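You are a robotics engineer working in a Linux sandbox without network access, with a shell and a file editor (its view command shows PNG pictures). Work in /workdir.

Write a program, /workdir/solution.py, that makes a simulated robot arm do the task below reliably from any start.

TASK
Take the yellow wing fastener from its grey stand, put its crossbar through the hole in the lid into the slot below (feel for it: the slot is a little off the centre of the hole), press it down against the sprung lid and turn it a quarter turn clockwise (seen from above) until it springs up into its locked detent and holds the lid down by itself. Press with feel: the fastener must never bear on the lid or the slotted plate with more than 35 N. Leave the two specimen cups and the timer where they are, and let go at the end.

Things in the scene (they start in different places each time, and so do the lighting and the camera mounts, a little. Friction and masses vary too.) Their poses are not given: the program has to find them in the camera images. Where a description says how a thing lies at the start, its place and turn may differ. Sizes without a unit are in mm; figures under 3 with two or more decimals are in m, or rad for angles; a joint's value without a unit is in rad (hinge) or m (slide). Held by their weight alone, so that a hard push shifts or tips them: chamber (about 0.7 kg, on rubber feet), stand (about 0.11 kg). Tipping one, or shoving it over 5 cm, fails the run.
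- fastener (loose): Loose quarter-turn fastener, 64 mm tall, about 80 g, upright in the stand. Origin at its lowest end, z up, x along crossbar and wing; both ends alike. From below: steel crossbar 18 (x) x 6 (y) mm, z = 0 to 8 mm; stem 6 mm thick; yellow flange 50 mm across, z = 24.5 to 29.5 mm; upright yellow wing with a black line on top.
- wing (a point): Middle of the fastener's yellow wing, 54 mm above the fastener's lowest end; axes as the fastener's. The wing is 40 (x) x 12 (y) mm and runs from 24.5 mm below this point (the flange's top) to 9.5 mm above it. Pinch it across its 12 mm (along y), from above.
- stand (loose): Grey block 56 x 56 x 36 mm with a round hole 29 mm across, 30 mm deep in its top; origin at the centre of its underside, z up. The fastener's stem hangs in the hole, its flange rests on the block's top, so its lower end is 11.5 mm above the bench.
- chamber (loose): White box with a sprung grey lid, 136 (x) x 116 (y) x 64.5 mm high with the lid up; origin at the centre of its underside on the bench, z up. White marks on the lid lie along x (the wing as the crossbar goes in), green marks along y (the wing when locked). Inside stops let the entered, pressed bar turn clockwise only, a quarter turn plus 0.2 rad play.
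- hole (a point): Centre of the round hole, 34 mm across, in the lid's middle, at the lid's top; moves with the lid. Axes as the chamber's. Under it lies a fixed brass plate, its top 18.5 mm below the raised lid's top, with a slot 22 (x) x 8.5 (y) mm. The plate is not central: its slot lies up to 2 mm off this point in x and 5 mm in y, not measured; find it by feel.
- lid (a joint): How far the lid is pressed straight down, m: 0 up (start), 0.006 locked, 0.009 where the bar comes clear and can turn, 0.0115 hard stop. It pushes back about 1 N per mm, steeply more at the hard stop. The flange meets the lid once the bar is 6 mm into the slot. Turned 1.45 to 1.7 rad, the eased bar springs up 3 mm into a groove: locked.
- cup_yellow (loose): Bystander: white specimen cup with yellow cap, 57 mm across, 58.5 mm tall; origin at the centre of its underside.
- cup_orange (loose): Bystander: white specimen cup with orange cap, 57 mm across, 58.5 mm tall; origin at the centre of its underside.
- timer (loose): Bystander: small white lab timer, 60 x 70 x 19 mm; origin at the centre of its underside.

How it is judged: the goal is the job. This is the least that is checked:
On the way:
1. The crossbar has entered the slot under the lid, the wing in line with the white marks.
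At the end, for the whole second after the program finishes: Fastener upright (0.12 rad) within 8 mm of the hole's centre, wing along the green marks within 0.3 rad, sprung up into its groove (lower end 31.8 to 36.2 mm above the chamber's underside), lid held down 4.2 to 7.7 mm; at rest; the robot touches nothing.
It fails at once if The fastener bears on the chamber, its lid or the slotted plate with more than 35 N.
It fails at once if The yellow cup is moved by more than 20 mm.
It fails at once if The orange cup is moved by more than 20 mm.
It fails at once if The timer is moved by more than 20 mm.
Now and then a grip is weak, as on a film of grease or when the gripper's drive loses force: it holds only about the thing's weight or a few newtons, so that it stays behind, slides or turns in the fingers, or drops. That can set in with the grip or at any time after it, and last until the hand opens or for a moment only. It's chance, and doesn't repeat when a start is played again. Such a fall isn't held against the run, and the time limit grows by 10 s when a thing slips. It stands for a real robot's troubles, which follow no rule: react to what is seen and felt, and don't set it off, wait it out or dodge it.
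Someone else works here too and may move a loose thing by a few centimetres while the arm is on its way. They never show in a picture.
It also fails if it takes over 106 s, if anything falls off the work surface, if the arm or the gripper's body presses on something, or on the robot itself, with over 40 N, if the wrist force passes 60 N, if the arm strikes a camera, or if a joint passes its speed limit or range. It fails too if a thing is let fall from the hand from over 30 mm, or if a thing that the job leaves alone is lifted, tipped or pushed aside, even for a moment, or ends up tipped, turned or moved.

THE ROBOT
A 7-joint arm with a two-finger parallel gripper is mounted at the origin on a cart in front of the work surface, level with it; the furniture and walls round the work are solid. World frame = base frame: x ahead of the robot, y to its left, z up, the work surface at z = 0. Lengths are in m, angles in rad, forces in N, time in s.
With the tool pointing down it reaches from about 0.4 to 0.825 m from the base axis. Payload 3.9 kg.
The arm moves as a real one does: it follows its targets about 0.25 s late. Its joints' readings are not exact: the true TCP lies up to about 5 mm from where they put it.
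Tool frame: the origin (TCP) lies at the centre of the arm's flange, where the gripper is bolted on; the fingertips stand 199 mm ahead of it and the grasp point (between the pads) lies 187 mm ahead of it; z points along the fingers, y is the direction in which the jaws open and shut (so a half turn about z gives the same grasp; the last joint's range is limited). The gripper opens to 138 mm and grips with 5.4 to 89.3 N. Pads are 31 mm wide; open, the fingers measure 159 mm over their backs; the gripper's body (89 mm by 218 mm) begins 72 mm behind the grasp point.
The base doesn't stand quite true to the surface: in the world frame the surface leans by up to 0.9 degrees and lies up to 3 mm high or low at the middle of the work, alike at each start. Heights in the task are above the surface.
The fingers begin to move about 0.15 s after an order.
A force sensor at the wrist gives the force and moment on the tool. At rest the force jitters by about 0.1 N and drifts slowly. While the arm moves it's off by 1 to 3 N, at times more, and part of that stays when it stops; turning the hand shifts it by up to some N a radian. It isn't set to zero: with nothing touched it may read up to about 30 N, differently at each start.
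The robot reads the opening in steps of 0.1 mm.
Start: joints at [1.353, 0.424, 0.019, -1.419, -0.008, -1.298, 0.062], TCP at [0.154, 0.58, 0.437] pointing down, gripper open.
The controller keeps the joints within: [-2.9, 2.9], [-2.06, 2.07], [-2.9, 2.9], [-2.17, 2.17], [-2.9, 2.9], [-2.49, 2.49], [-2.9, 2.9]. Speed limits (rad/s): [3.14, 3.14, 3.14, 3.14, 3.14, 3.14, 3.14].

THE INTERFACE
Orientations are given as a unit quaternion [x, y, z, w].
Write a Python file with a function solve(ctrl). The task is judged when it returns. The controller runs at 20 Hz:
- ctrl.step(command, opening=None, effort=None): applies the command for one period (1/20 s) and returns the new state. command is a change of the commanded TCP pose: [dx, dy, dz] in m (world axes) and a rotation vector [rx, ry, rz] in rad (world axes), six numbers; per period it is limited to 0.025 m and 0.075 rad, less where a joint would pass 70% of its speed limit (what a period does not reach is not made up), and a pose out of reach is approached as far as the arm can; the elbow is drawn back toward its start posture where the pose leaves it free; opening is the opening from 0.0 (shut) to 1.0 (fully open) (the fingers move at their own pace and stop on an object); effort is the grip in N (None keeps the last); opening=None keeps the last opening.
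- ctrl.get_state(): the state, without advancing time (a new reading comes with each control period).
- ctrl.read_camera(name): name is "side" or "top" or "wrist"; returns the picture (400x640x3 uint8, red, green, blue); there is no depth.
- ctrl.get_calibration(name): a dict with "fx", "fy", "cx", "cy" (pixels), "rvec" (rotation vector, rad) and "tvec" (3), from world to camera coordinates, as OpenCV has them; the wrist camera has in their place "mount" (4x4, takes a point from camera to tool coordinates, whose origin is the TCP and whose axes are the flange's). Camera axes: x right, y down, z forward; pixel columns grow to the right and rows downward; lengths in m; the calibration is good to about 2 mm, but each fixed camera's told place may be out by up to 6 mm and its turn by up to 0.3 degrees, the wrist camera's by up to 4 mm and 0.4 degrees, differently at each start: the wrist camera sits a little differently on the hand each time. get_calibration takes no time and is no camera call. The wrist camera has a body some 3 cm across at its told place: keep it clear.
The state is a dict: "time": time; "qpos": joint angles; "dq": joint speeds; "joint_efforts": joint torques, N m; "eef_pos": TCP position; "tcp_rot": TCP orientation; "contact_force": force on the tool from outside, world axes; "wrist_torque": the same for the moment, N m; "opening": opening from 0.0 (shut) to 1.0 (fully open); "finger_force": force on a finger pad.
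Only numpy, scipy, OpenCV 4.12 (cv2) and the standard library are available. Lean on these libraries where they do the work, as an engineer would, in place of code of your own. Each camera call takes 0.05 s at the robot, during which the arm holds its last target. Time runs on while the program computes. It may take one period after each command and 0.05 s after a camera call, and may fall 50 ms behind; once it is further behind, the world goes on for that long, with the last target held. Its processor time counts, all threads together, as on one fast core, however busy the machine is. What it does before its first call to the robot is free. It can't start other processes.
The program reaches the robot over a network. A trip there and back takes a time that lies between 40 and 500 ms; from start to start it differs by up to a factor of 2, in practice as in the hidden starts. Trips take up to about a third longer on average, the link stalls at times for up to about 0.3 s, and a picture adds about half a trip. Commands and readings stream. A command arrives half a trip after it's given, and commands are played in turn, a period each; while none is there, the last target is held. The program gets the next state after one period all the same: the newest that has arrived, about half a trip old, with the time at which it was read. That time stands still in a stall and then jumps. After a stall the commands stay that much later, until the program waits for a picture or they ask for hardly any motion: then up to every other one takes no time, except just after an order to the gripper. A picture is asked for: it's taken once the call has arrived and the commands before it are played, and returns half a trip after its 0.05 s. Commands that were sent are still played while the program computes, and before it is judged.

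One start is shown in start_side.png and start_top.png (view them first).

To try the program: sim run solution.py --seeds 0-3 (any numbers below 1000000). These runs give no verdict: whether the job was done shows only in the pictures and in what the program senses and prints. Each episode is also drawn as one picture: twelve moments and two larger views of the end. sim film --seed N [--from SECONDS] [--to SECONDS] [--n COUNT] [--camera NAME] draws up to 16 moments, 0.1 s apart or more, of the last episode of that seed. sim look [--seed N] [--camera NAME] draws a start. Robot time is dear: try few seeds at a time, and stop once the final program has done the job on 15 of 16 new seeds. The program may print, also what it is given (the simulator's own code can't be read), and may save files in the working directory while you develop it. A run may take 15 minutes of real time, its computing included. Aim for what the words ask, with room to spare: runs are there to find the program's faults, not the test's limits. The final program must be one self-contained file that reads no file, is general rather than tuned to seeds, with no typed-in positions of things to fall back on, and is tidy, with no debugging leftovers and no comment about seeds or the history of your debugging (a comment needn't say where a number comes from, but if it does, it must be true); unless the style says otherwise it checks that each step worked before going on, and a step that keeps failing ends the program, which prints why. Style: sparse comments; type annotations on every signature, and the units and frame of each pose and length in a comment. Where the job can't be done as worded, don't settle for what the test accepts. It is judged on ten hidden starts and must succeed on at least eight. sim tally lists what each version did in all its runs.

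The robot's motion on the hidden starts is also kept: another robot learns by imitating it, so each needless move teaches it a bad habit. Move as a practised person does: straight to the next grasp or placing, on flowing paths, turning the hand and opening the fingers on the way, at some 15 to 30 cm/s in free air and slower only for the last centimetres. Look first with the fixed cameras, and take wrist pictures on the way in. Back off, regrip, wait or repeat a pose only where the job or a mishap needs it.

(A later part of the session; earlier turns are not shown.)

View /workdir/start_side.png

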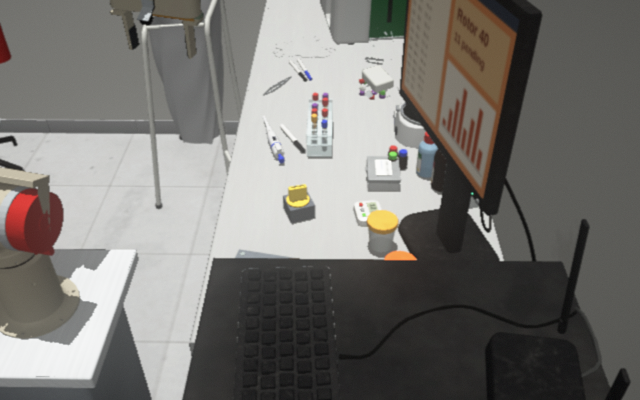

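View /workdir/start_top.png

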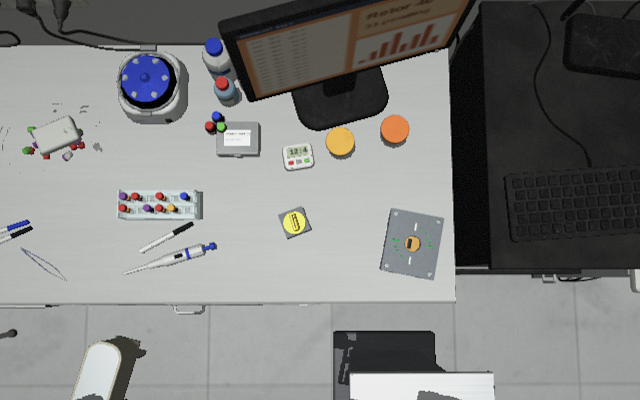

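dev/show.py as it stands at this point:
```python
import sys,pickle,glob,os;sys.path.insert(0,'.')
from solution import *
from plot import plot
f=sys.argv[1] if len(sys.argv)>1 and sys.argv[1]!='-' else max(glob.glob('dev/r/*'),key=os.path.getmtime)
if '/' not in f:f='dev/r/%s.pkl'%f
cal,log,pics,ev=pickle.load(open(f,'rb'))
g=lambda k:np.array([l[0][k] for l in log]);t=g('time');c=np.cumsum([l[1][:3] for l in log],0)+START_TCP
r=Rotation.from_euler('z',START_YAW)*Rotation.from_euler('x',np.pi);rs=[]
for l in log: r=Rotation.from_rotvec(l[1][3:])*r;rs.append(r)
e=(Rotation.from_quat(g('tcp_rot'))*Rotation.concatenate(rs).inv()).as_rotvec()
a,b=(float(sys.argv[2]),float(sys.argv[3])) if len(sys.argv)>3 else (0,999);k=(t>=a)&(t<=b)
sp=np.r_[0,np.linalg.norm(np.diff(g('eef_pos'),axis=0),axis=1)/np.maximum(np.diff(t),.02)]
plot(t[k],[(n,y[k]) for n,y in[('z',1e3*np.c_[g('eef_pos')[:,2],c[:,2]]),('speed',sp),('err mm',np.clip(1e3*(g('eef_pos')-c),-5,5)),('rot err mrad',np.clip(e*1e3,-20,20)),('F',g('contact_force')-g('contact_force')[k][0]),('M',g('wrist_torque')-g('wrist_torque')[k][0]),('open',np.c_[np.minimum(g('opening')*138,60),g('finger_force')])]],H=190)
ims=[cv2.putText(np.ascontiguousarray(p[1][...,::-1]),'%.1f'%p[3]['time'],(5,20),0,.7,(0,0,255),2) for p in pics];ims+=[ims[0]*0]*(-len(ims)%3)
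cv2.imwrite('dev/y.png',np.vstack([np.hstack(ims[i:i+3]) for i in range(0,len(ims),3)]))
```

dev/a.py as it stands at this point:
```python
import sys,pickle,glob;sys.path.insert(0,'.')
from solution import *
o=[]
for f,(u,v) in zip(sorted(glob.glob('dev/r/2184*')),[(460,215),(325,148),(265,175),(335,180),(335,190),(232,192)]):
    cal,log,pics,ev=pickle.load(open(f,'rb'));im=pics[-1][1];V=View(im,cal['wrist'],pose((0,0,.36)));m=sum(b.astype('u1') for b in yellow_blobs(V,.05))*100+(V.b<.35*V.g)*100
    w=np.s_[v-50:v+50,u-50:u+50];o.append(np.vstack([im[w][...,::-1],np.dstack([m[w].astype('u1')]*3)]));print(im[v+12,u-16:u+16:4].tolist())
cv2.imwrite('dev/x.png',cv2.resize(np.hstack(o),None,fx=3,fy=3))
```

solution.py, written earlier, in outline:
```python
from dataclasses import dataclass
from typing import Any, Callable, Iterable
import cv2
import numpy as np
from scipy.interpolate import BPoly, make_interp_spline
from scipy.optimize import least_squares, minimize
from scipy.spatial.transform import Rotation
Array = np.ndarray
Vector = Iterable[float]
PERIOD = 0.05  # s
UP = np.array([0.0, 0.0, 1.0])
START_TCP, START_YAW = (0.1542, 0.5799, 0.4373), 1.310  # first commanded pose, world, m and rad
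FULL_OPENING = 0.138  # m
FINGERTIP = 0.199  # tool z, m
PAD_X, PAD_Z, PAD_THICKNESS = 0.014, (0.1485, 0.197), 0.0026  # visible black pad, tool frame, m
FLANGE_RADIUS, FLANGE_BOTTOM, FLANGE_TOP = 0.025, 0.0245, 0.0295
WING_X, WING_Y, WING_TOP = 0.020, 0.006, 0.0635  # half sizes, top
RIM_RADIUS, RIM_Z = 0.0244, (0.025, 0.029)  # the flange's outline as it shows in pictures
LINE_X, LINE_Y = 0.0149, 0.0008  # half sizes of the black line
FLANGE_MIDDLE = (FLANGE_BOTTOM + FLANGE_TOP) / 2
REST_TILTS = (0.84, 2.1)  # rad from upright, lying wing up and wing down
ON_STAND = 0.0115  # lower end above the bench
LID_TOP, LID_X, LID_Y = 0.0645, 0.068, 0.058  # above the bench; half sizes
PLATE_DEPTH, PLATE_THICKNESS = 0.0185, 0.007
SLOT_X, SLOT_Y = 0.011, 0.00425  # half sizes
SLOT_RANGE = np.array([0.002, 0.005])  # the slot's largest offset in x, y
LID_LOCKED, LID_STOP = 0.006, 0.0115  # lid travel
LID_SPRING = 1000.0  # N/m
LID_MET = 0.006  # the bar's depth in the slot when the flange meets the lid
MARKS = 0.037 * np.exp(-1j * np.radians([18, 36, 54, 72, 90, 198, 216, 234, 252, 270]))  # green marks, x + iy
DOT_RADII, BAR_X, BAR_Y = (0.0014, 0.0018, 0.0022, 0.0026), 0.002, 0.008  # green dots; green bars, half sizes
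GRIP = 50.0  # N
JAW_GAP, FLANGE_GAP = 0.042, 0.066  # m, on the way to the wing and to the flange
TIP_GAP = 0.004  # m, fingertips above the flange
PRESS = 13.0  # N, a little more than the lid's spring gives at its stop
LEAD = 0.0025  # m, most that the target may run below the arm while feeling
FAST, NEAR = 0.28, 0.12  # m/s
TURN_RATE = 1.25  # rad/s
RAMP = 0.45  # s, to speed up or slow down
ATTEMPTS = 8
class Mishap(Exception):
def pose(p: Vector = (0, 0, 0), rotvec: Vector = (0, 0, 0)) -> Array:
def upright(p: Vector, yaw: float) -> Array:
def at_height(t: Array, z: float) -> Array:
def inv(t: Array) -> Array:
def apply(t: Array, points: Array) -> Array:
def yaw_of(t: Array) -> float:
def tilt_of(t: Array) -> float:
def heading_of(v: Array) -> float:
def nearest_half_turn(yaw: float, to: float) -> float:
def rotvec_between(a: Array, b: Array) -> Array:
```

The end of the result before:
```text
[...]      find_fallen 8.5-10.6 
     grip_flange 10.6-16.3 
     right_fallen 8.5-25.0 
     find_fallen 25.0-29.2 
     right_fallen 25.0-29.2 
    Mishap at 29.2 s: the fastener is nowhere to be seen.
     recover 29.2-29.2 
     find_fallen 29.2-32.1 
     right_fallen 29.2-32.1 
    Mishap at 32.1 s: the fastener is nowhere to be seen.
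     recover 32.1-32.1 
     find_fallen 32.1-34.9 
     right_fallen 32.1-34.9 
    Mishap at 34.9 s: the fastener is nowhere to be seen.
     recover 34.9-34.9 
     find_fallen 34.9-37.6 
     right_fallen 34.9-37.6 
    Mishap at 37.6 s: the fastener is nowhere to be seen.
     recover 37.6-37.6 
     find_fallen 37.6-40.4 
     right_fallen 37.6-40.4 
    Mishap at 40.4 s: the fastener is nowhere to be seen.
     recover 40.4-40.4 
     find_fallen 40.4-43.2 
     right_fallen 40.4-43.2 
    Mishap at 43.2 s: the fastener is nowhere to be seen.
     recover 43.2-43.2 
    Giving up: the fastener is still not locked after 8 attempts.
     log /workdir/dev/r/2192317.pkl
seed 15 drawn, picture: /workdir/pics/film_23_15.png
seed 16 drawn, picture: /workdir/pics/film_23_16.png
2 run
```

```bash
cd /workdir; python3 dev/show.py 2192317; sim film --seed 15 --from 11 --to 41 --n 16 --camera top;  sim film --seed 16 --from 14 --to 26 --n 16 --camera side
```

View /workdir/dev/y.png

View /workdir/pics/film_23_15.png

```text
picture: /workdir/pics/part_1_15.png
picture: /workdir/pics/part_2_16.png
```

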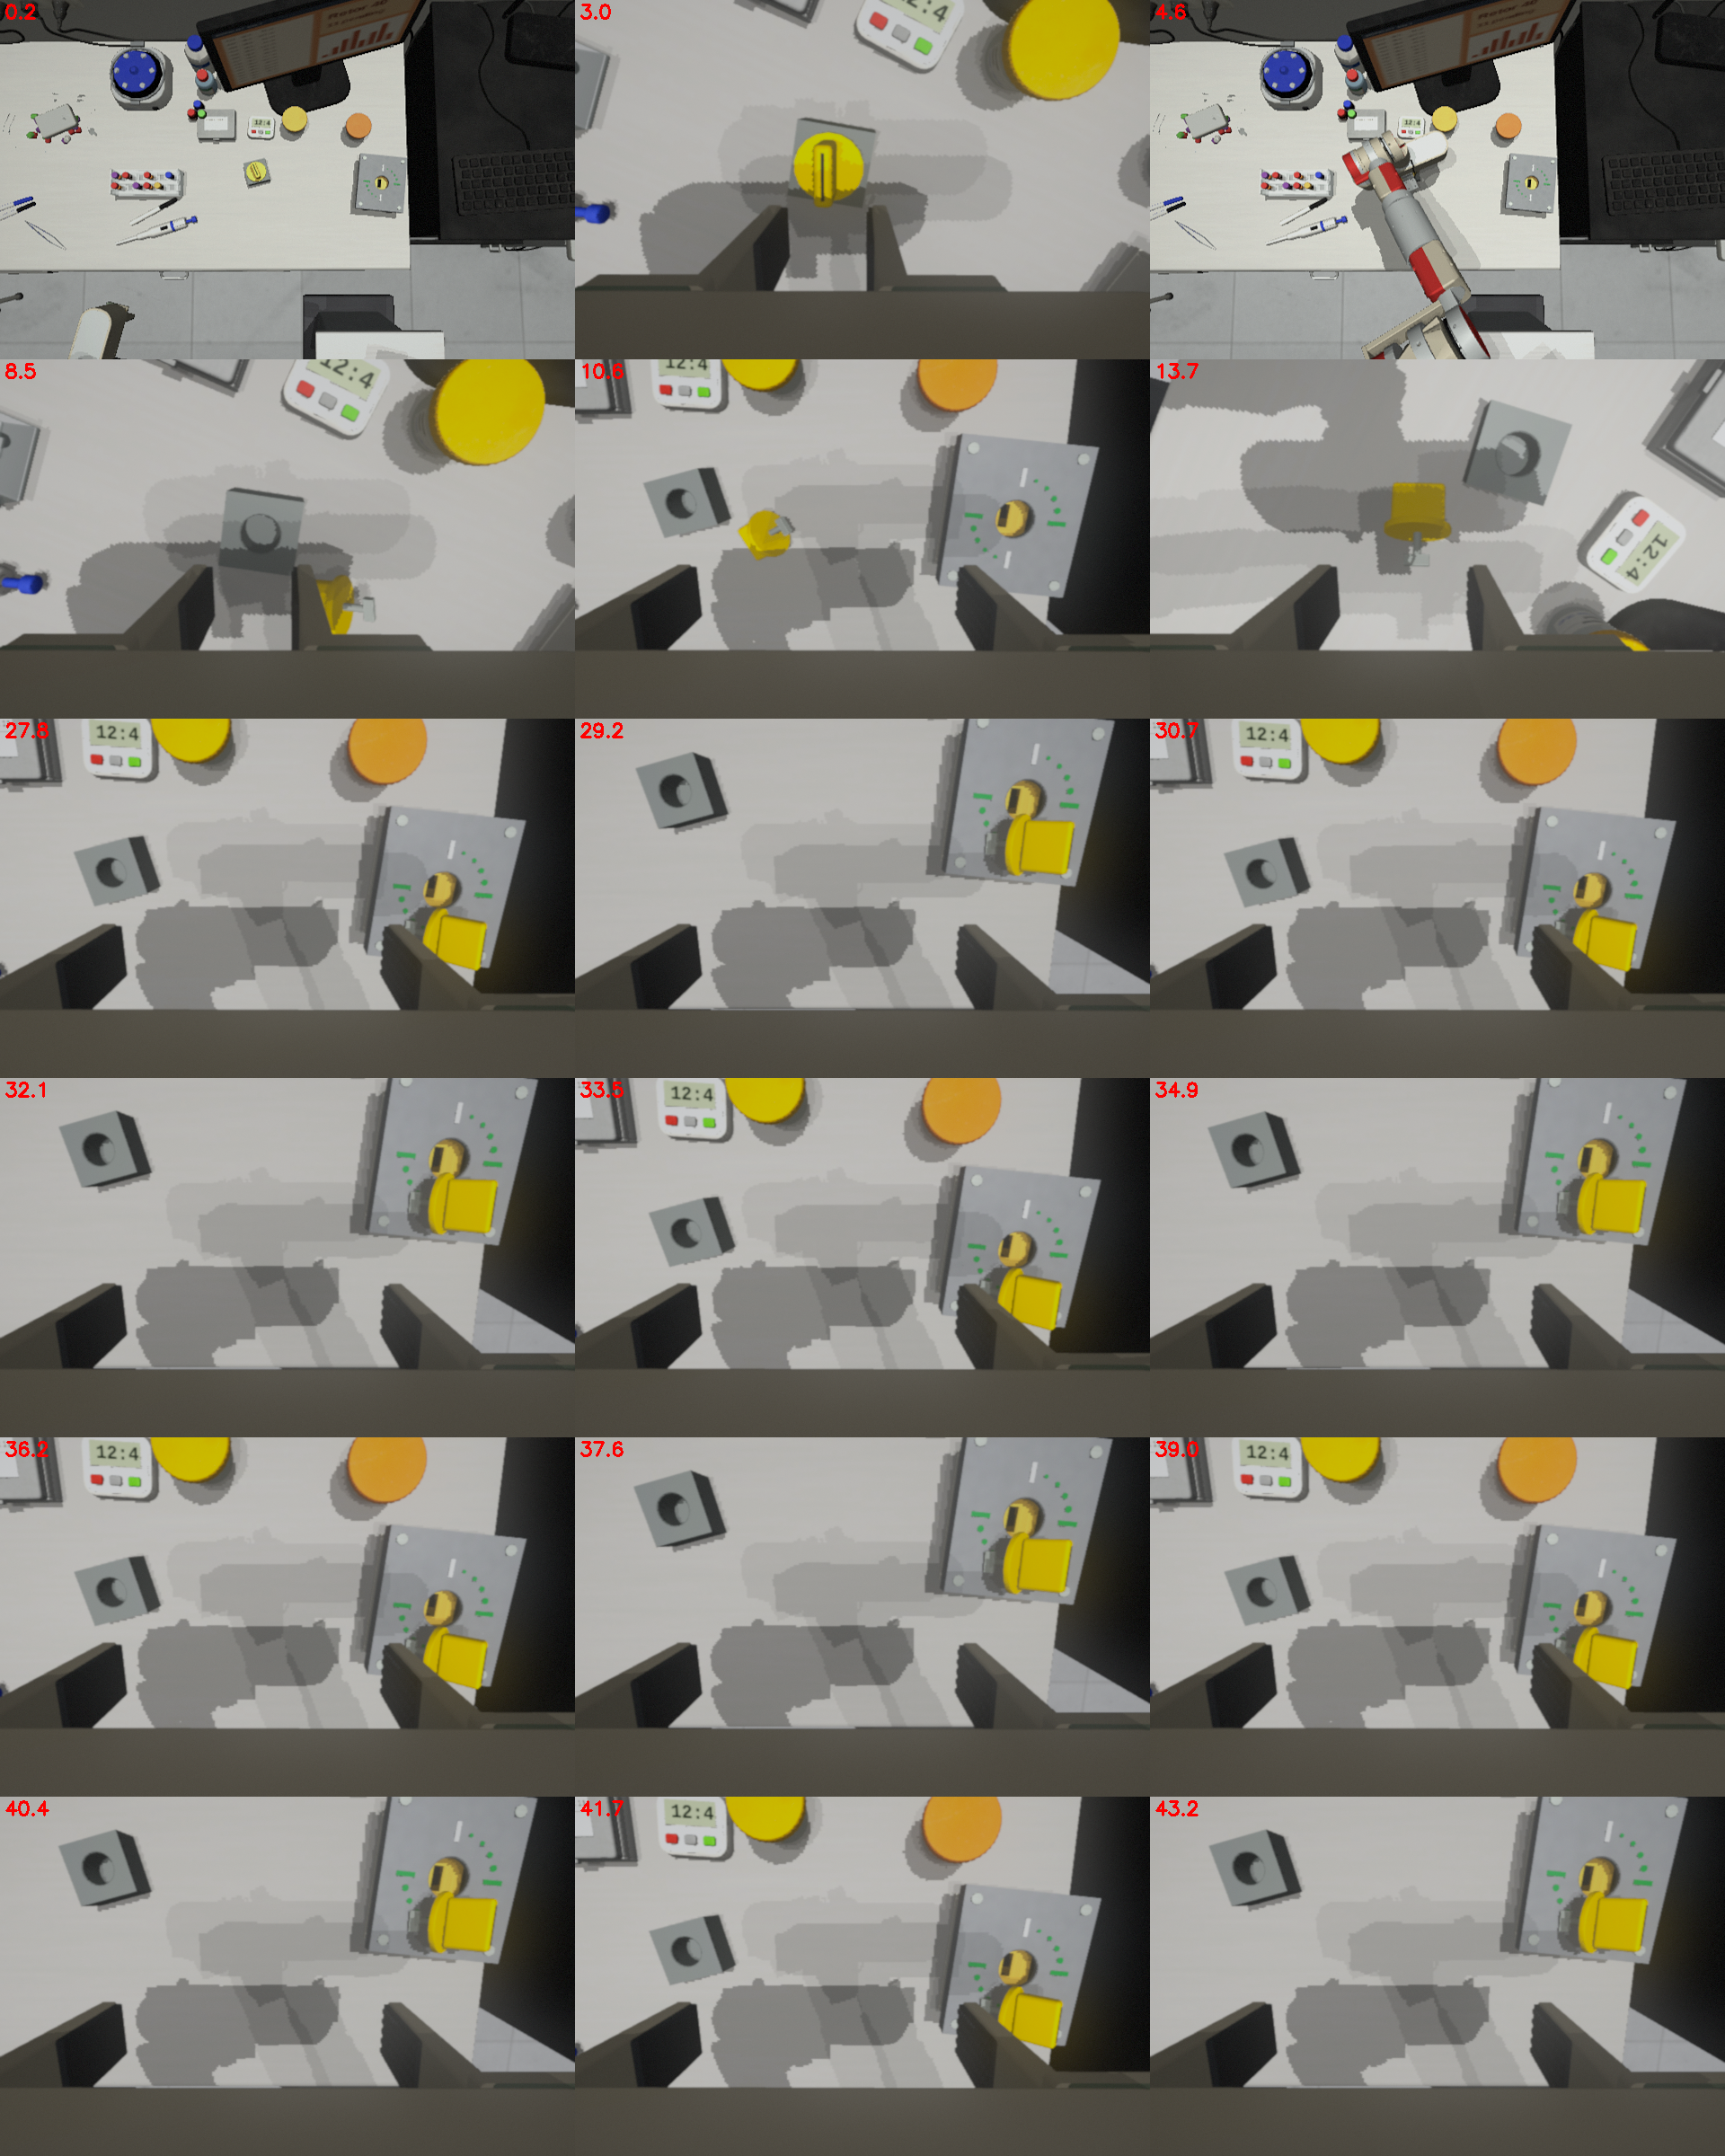

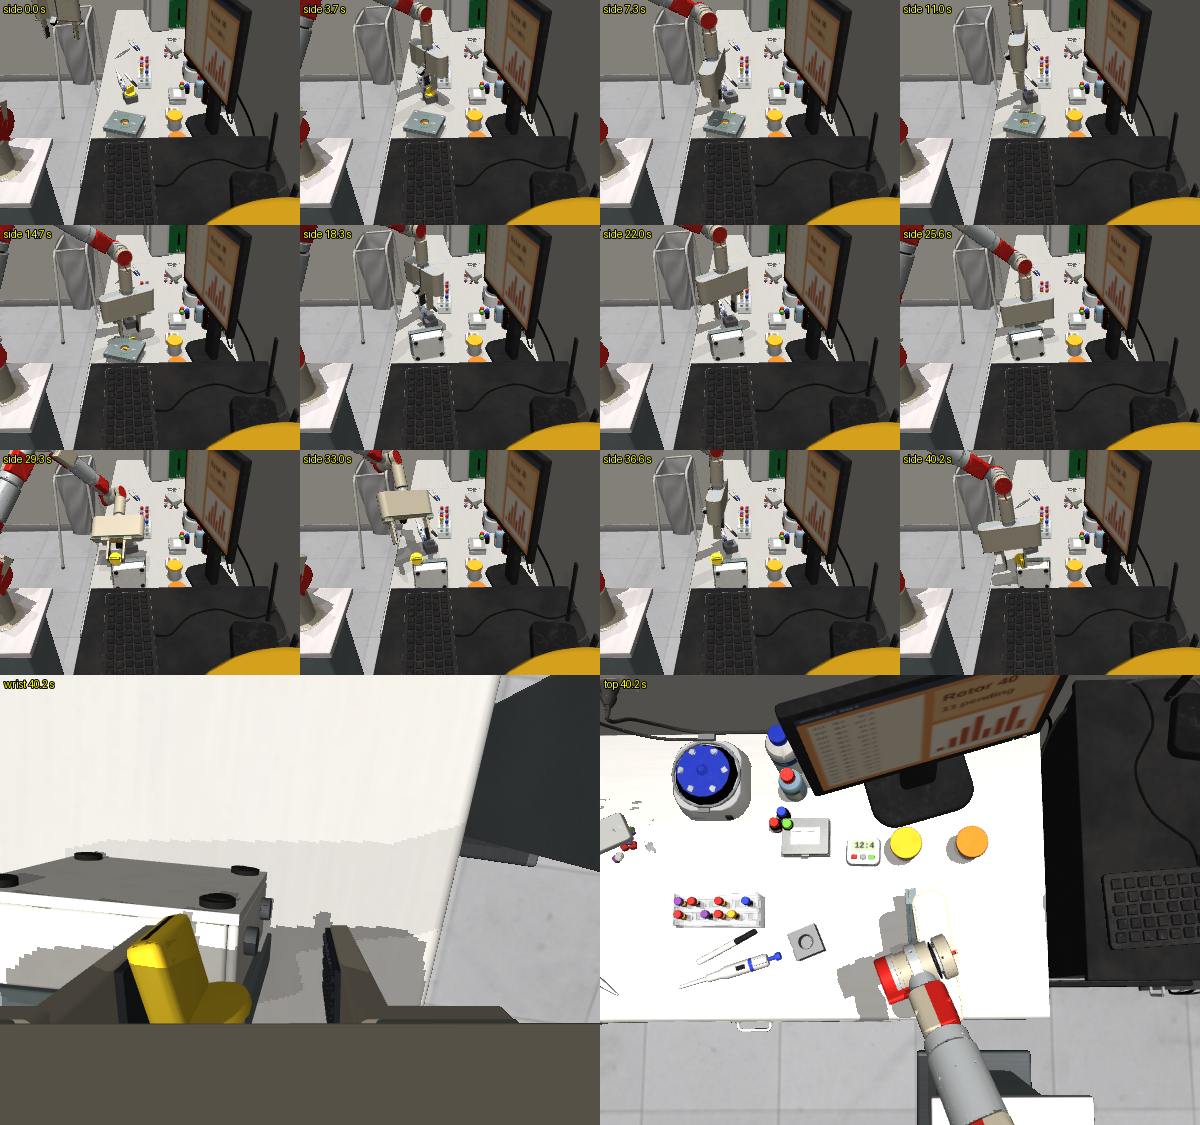

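View /workdir/pics/part_1_15.png

```bash
cd /workdir; cat > dev/desk.py <<'E'
import sys;sys.path.insert(0,'/workdir')
from solution import *
def solve(ctrl):
    r=Robot(ctrl);I=np.eye(4)
    r.move(I,upright((.46,.06,.30),0)@FLIP,.28,[upright((.46,.2,.42),0)@FLIP],gap=.012);r.settle(.001)
    for yaw in(0,-.4):
        r.move(I,upright((.46,.03,.30),yaw)@FLIP,.1);r.settle(.001);r.tare()
        for i in range(130):
            r.step(pose((0,-.0005,0))@r.target);f=r.state['contact_force']-r.force_zero
            if f[1]>5: break
        print(yaw,r.tool[:3,3],f)
        r.move(I,upright((.46,.04,.30),yaw)@FLIP,.1)
E
sim run dev/desk.py --seeds 15; sim film --seed 15 --from 0 --to 1 --n 1 >/dev/null; sim run dev/rec.py --seeds 16
```

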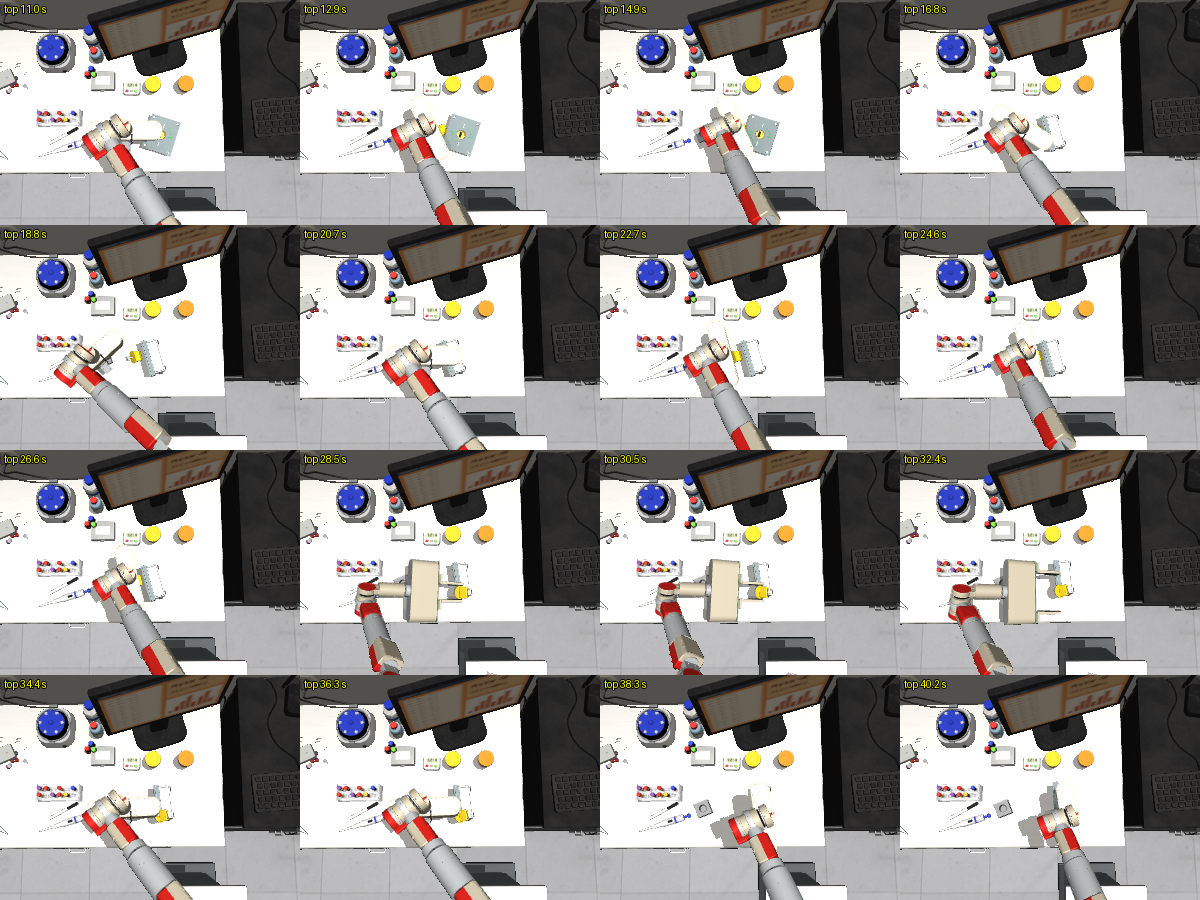

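```text
seed 15: ran (13.71 s)
  peaks (forces smoothed over 0.04 s; joint_speed as a share of its limit): {'wrist_N': 18.57, 'joint_speed': 0.25}
  printed:
    0 [0.45964819 0.01645684 0.29989273] [-0.12732095  5.49811714  1.20125737]
    -0.4 [0.45975857 0.0126552  0.29993989] [-0.12167588  6.43731289  1.89158409]
seed 15 drawn, picture: /workdir/pics/film_24_15.png
1 run
seed 16: stopped at 9.62 s: the arm or the gripper's body pressed on something with over 40 N (gripper body/arm wrist3 on black_stand_c2) (9.62 s)
  peaks (forces smoothed over 0.04 s; joint_speed as a share of its limit): {'wrist_N': 40.93, 'joint_speed': 0.27}; upsets: ['chamber was moved 20 mm at 6.1 s']
  printed:
     look_at_fastener 0.2-3.0 [545.6 310.7  12.8  -7.1   9.5 402.6] was [543.2 302.2 418.9] mount [ 0.6  0.9  3.3  3.4  4.3 -0.5]
     grip 3.0-4.8 held [ 0.1 -0.   0.1  0.   0.   0. ] hole [ 513.3   -7.8   64.5 -107.8] slot [0. 0.]
     carry 4.8-8.8 held [-0.2  0.6  0.1  1.5  6.2 -1.2] hole [ 536.1   -2.4   70.    -1.2    0.7 -102.5] slot [0.2 3.5]
     insert 8.8-9.5 
    Mishap at 9.5 s: the fastener lands on the lid.
     put_on_stand 9.5-9.5 
     recover 9.5-9.5 
seed 16 drawn, picture: /workdir/pics/film_25_16.png
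1 run
```

```bash
cd /workdir; cat > dev/a.py <<'E'
import sys,pickle,glob;sys.path.insert(0,'.')
from solution import *
seen=set()
for f in sorted(glob.glob('dev/r/*')):
    cal,log,pics,ev=pickle.load(open(f,'rb'));c=cal['top'];v=View(pics[0][1],c,inv(pose(c['tvec'],c['rvec'])));h=spot_hole(v,LID_TOP,0)
    if round(h[0,3],3) in seen: continue
    seen.add(round(h[0,3],3))
    ys=h[1,3]-np.arange(0,.4,.001);xs=h[0,3]+np.linspace(-.12,.12,13)
    g=sample(v.g,v.project(box(xs,ys,(0,)).reshape(13,-1,3)));dark=g<.25*np.median(v.g)
    run=cv2.erode(dark.astype('u1'),np.ones((1,20)),anchor=(0,0));e=ys[run.argmax(1)][run.any(1)]
    print(f[-11:],(h[:2,3]*1e3).round(),'edge %.1f'%(1e3*np.percentile(e,75)),(e*1e3).round().astype(int),np.median(v.g),g[6,run[6].argmax()+8].round(),'q3',[round(l[0]['qpos'][2],2) for l in log if any(n=='turn' and abs(l[0]['time']-a)<.01 for n,a,b in ev)][:1])
E
python3 dev/a.py
```

```text
2176172.pkl [550.  58.] edge -83.1 [-83 -84 -83 -83 -83 -84 -84 -83 -83 -83 -84 -84 -84] 158.0 17.0 q3 [np.float64(-0.06)]
2179468.pkl [432.  42.] edge -88.8 [-268  -90  -90  -90  -89  -89  -90  -89  -89  -90] 145.0 11.0 q3 []
2181442.pkl [454. 114.] edge -80.0 [-152  -80  -80  -80  -80  -80  -81  -80  -81  -80  -81] 150.0 5.0 q3 [np.float64(-0.18)]
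2181464.pkl [399. 184.] edge -82.4 [-154  -82  -82  -82  -82  -81  -82  -83] 141.0 6.0 q3 [np.float64(-0.28)]
2181521.pkl [502.  81.] edge -83.1 [-84 -84 -83 -83 -84 -83 -83 -83 -82 -83 -82 -82 -83] 136.0 8.0 q3 [np.float64(-0.09)]
2181532.pkl [516.  45.] edge -130.9 [-353 -353 -141 -135 -138 -125 -136 -138 -129 -132 -131 -127 -136] 126.0 27.0 q3 [np.float64(-0.07)]
2182072.pkl [536. 102.] edge -86.0 [-86 -86 -86 -86 -86 -86 -86 -86 -86 -86 -86 -86 -86] 151.0 1.0 q3 []
2182128.pkl [496. 101.] edge -80.6 [-82 -82 -82 -82 -81 -81 -81 -82 -82 -82 -82 -81 -81] 146.0 13.0 q3 [np.float64(-0.11)]
2182180.pkl [517.  67.] edge -80.0 [-81 -81 -80 -81 -80 -81 -79 -81 -80 -80 -81 -80 -81] 161.0 26.0 q3 [np.float64(-0.09)]
2184534.pkl [494. 208.] edge -103.6 [-129 -123 -133 -122 -120 -115 -112 -116 -104 -102 -100  -96] 145.0 34.0 q3 []
2184542.pkl [495. 131.] edge -78.5 [-135  -78  -78  -78  -78  -78  -78  -78  -78  -78  -78  -78  -78] 150.0 7.0 q3 []
2184553.pkl [578.  19.] edge -76.1 [-78 -77 -78 -77 -77 -77 -77 -76 -77 -76 -77 -76 -76] 159.0 8.0 q3 []
2184626.pkl [448. 179.] edge -128.2 [-133 -131 -128 -130 -129 -119] 144.0 204.0 q3 []
2184845.pkl [513.  -8.] edge -87.8 [-88 -89 -90 -89 -88 -89 -89 -89 -88 -89 -89 -89 -88] 149.0 8.0 q3 []
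```

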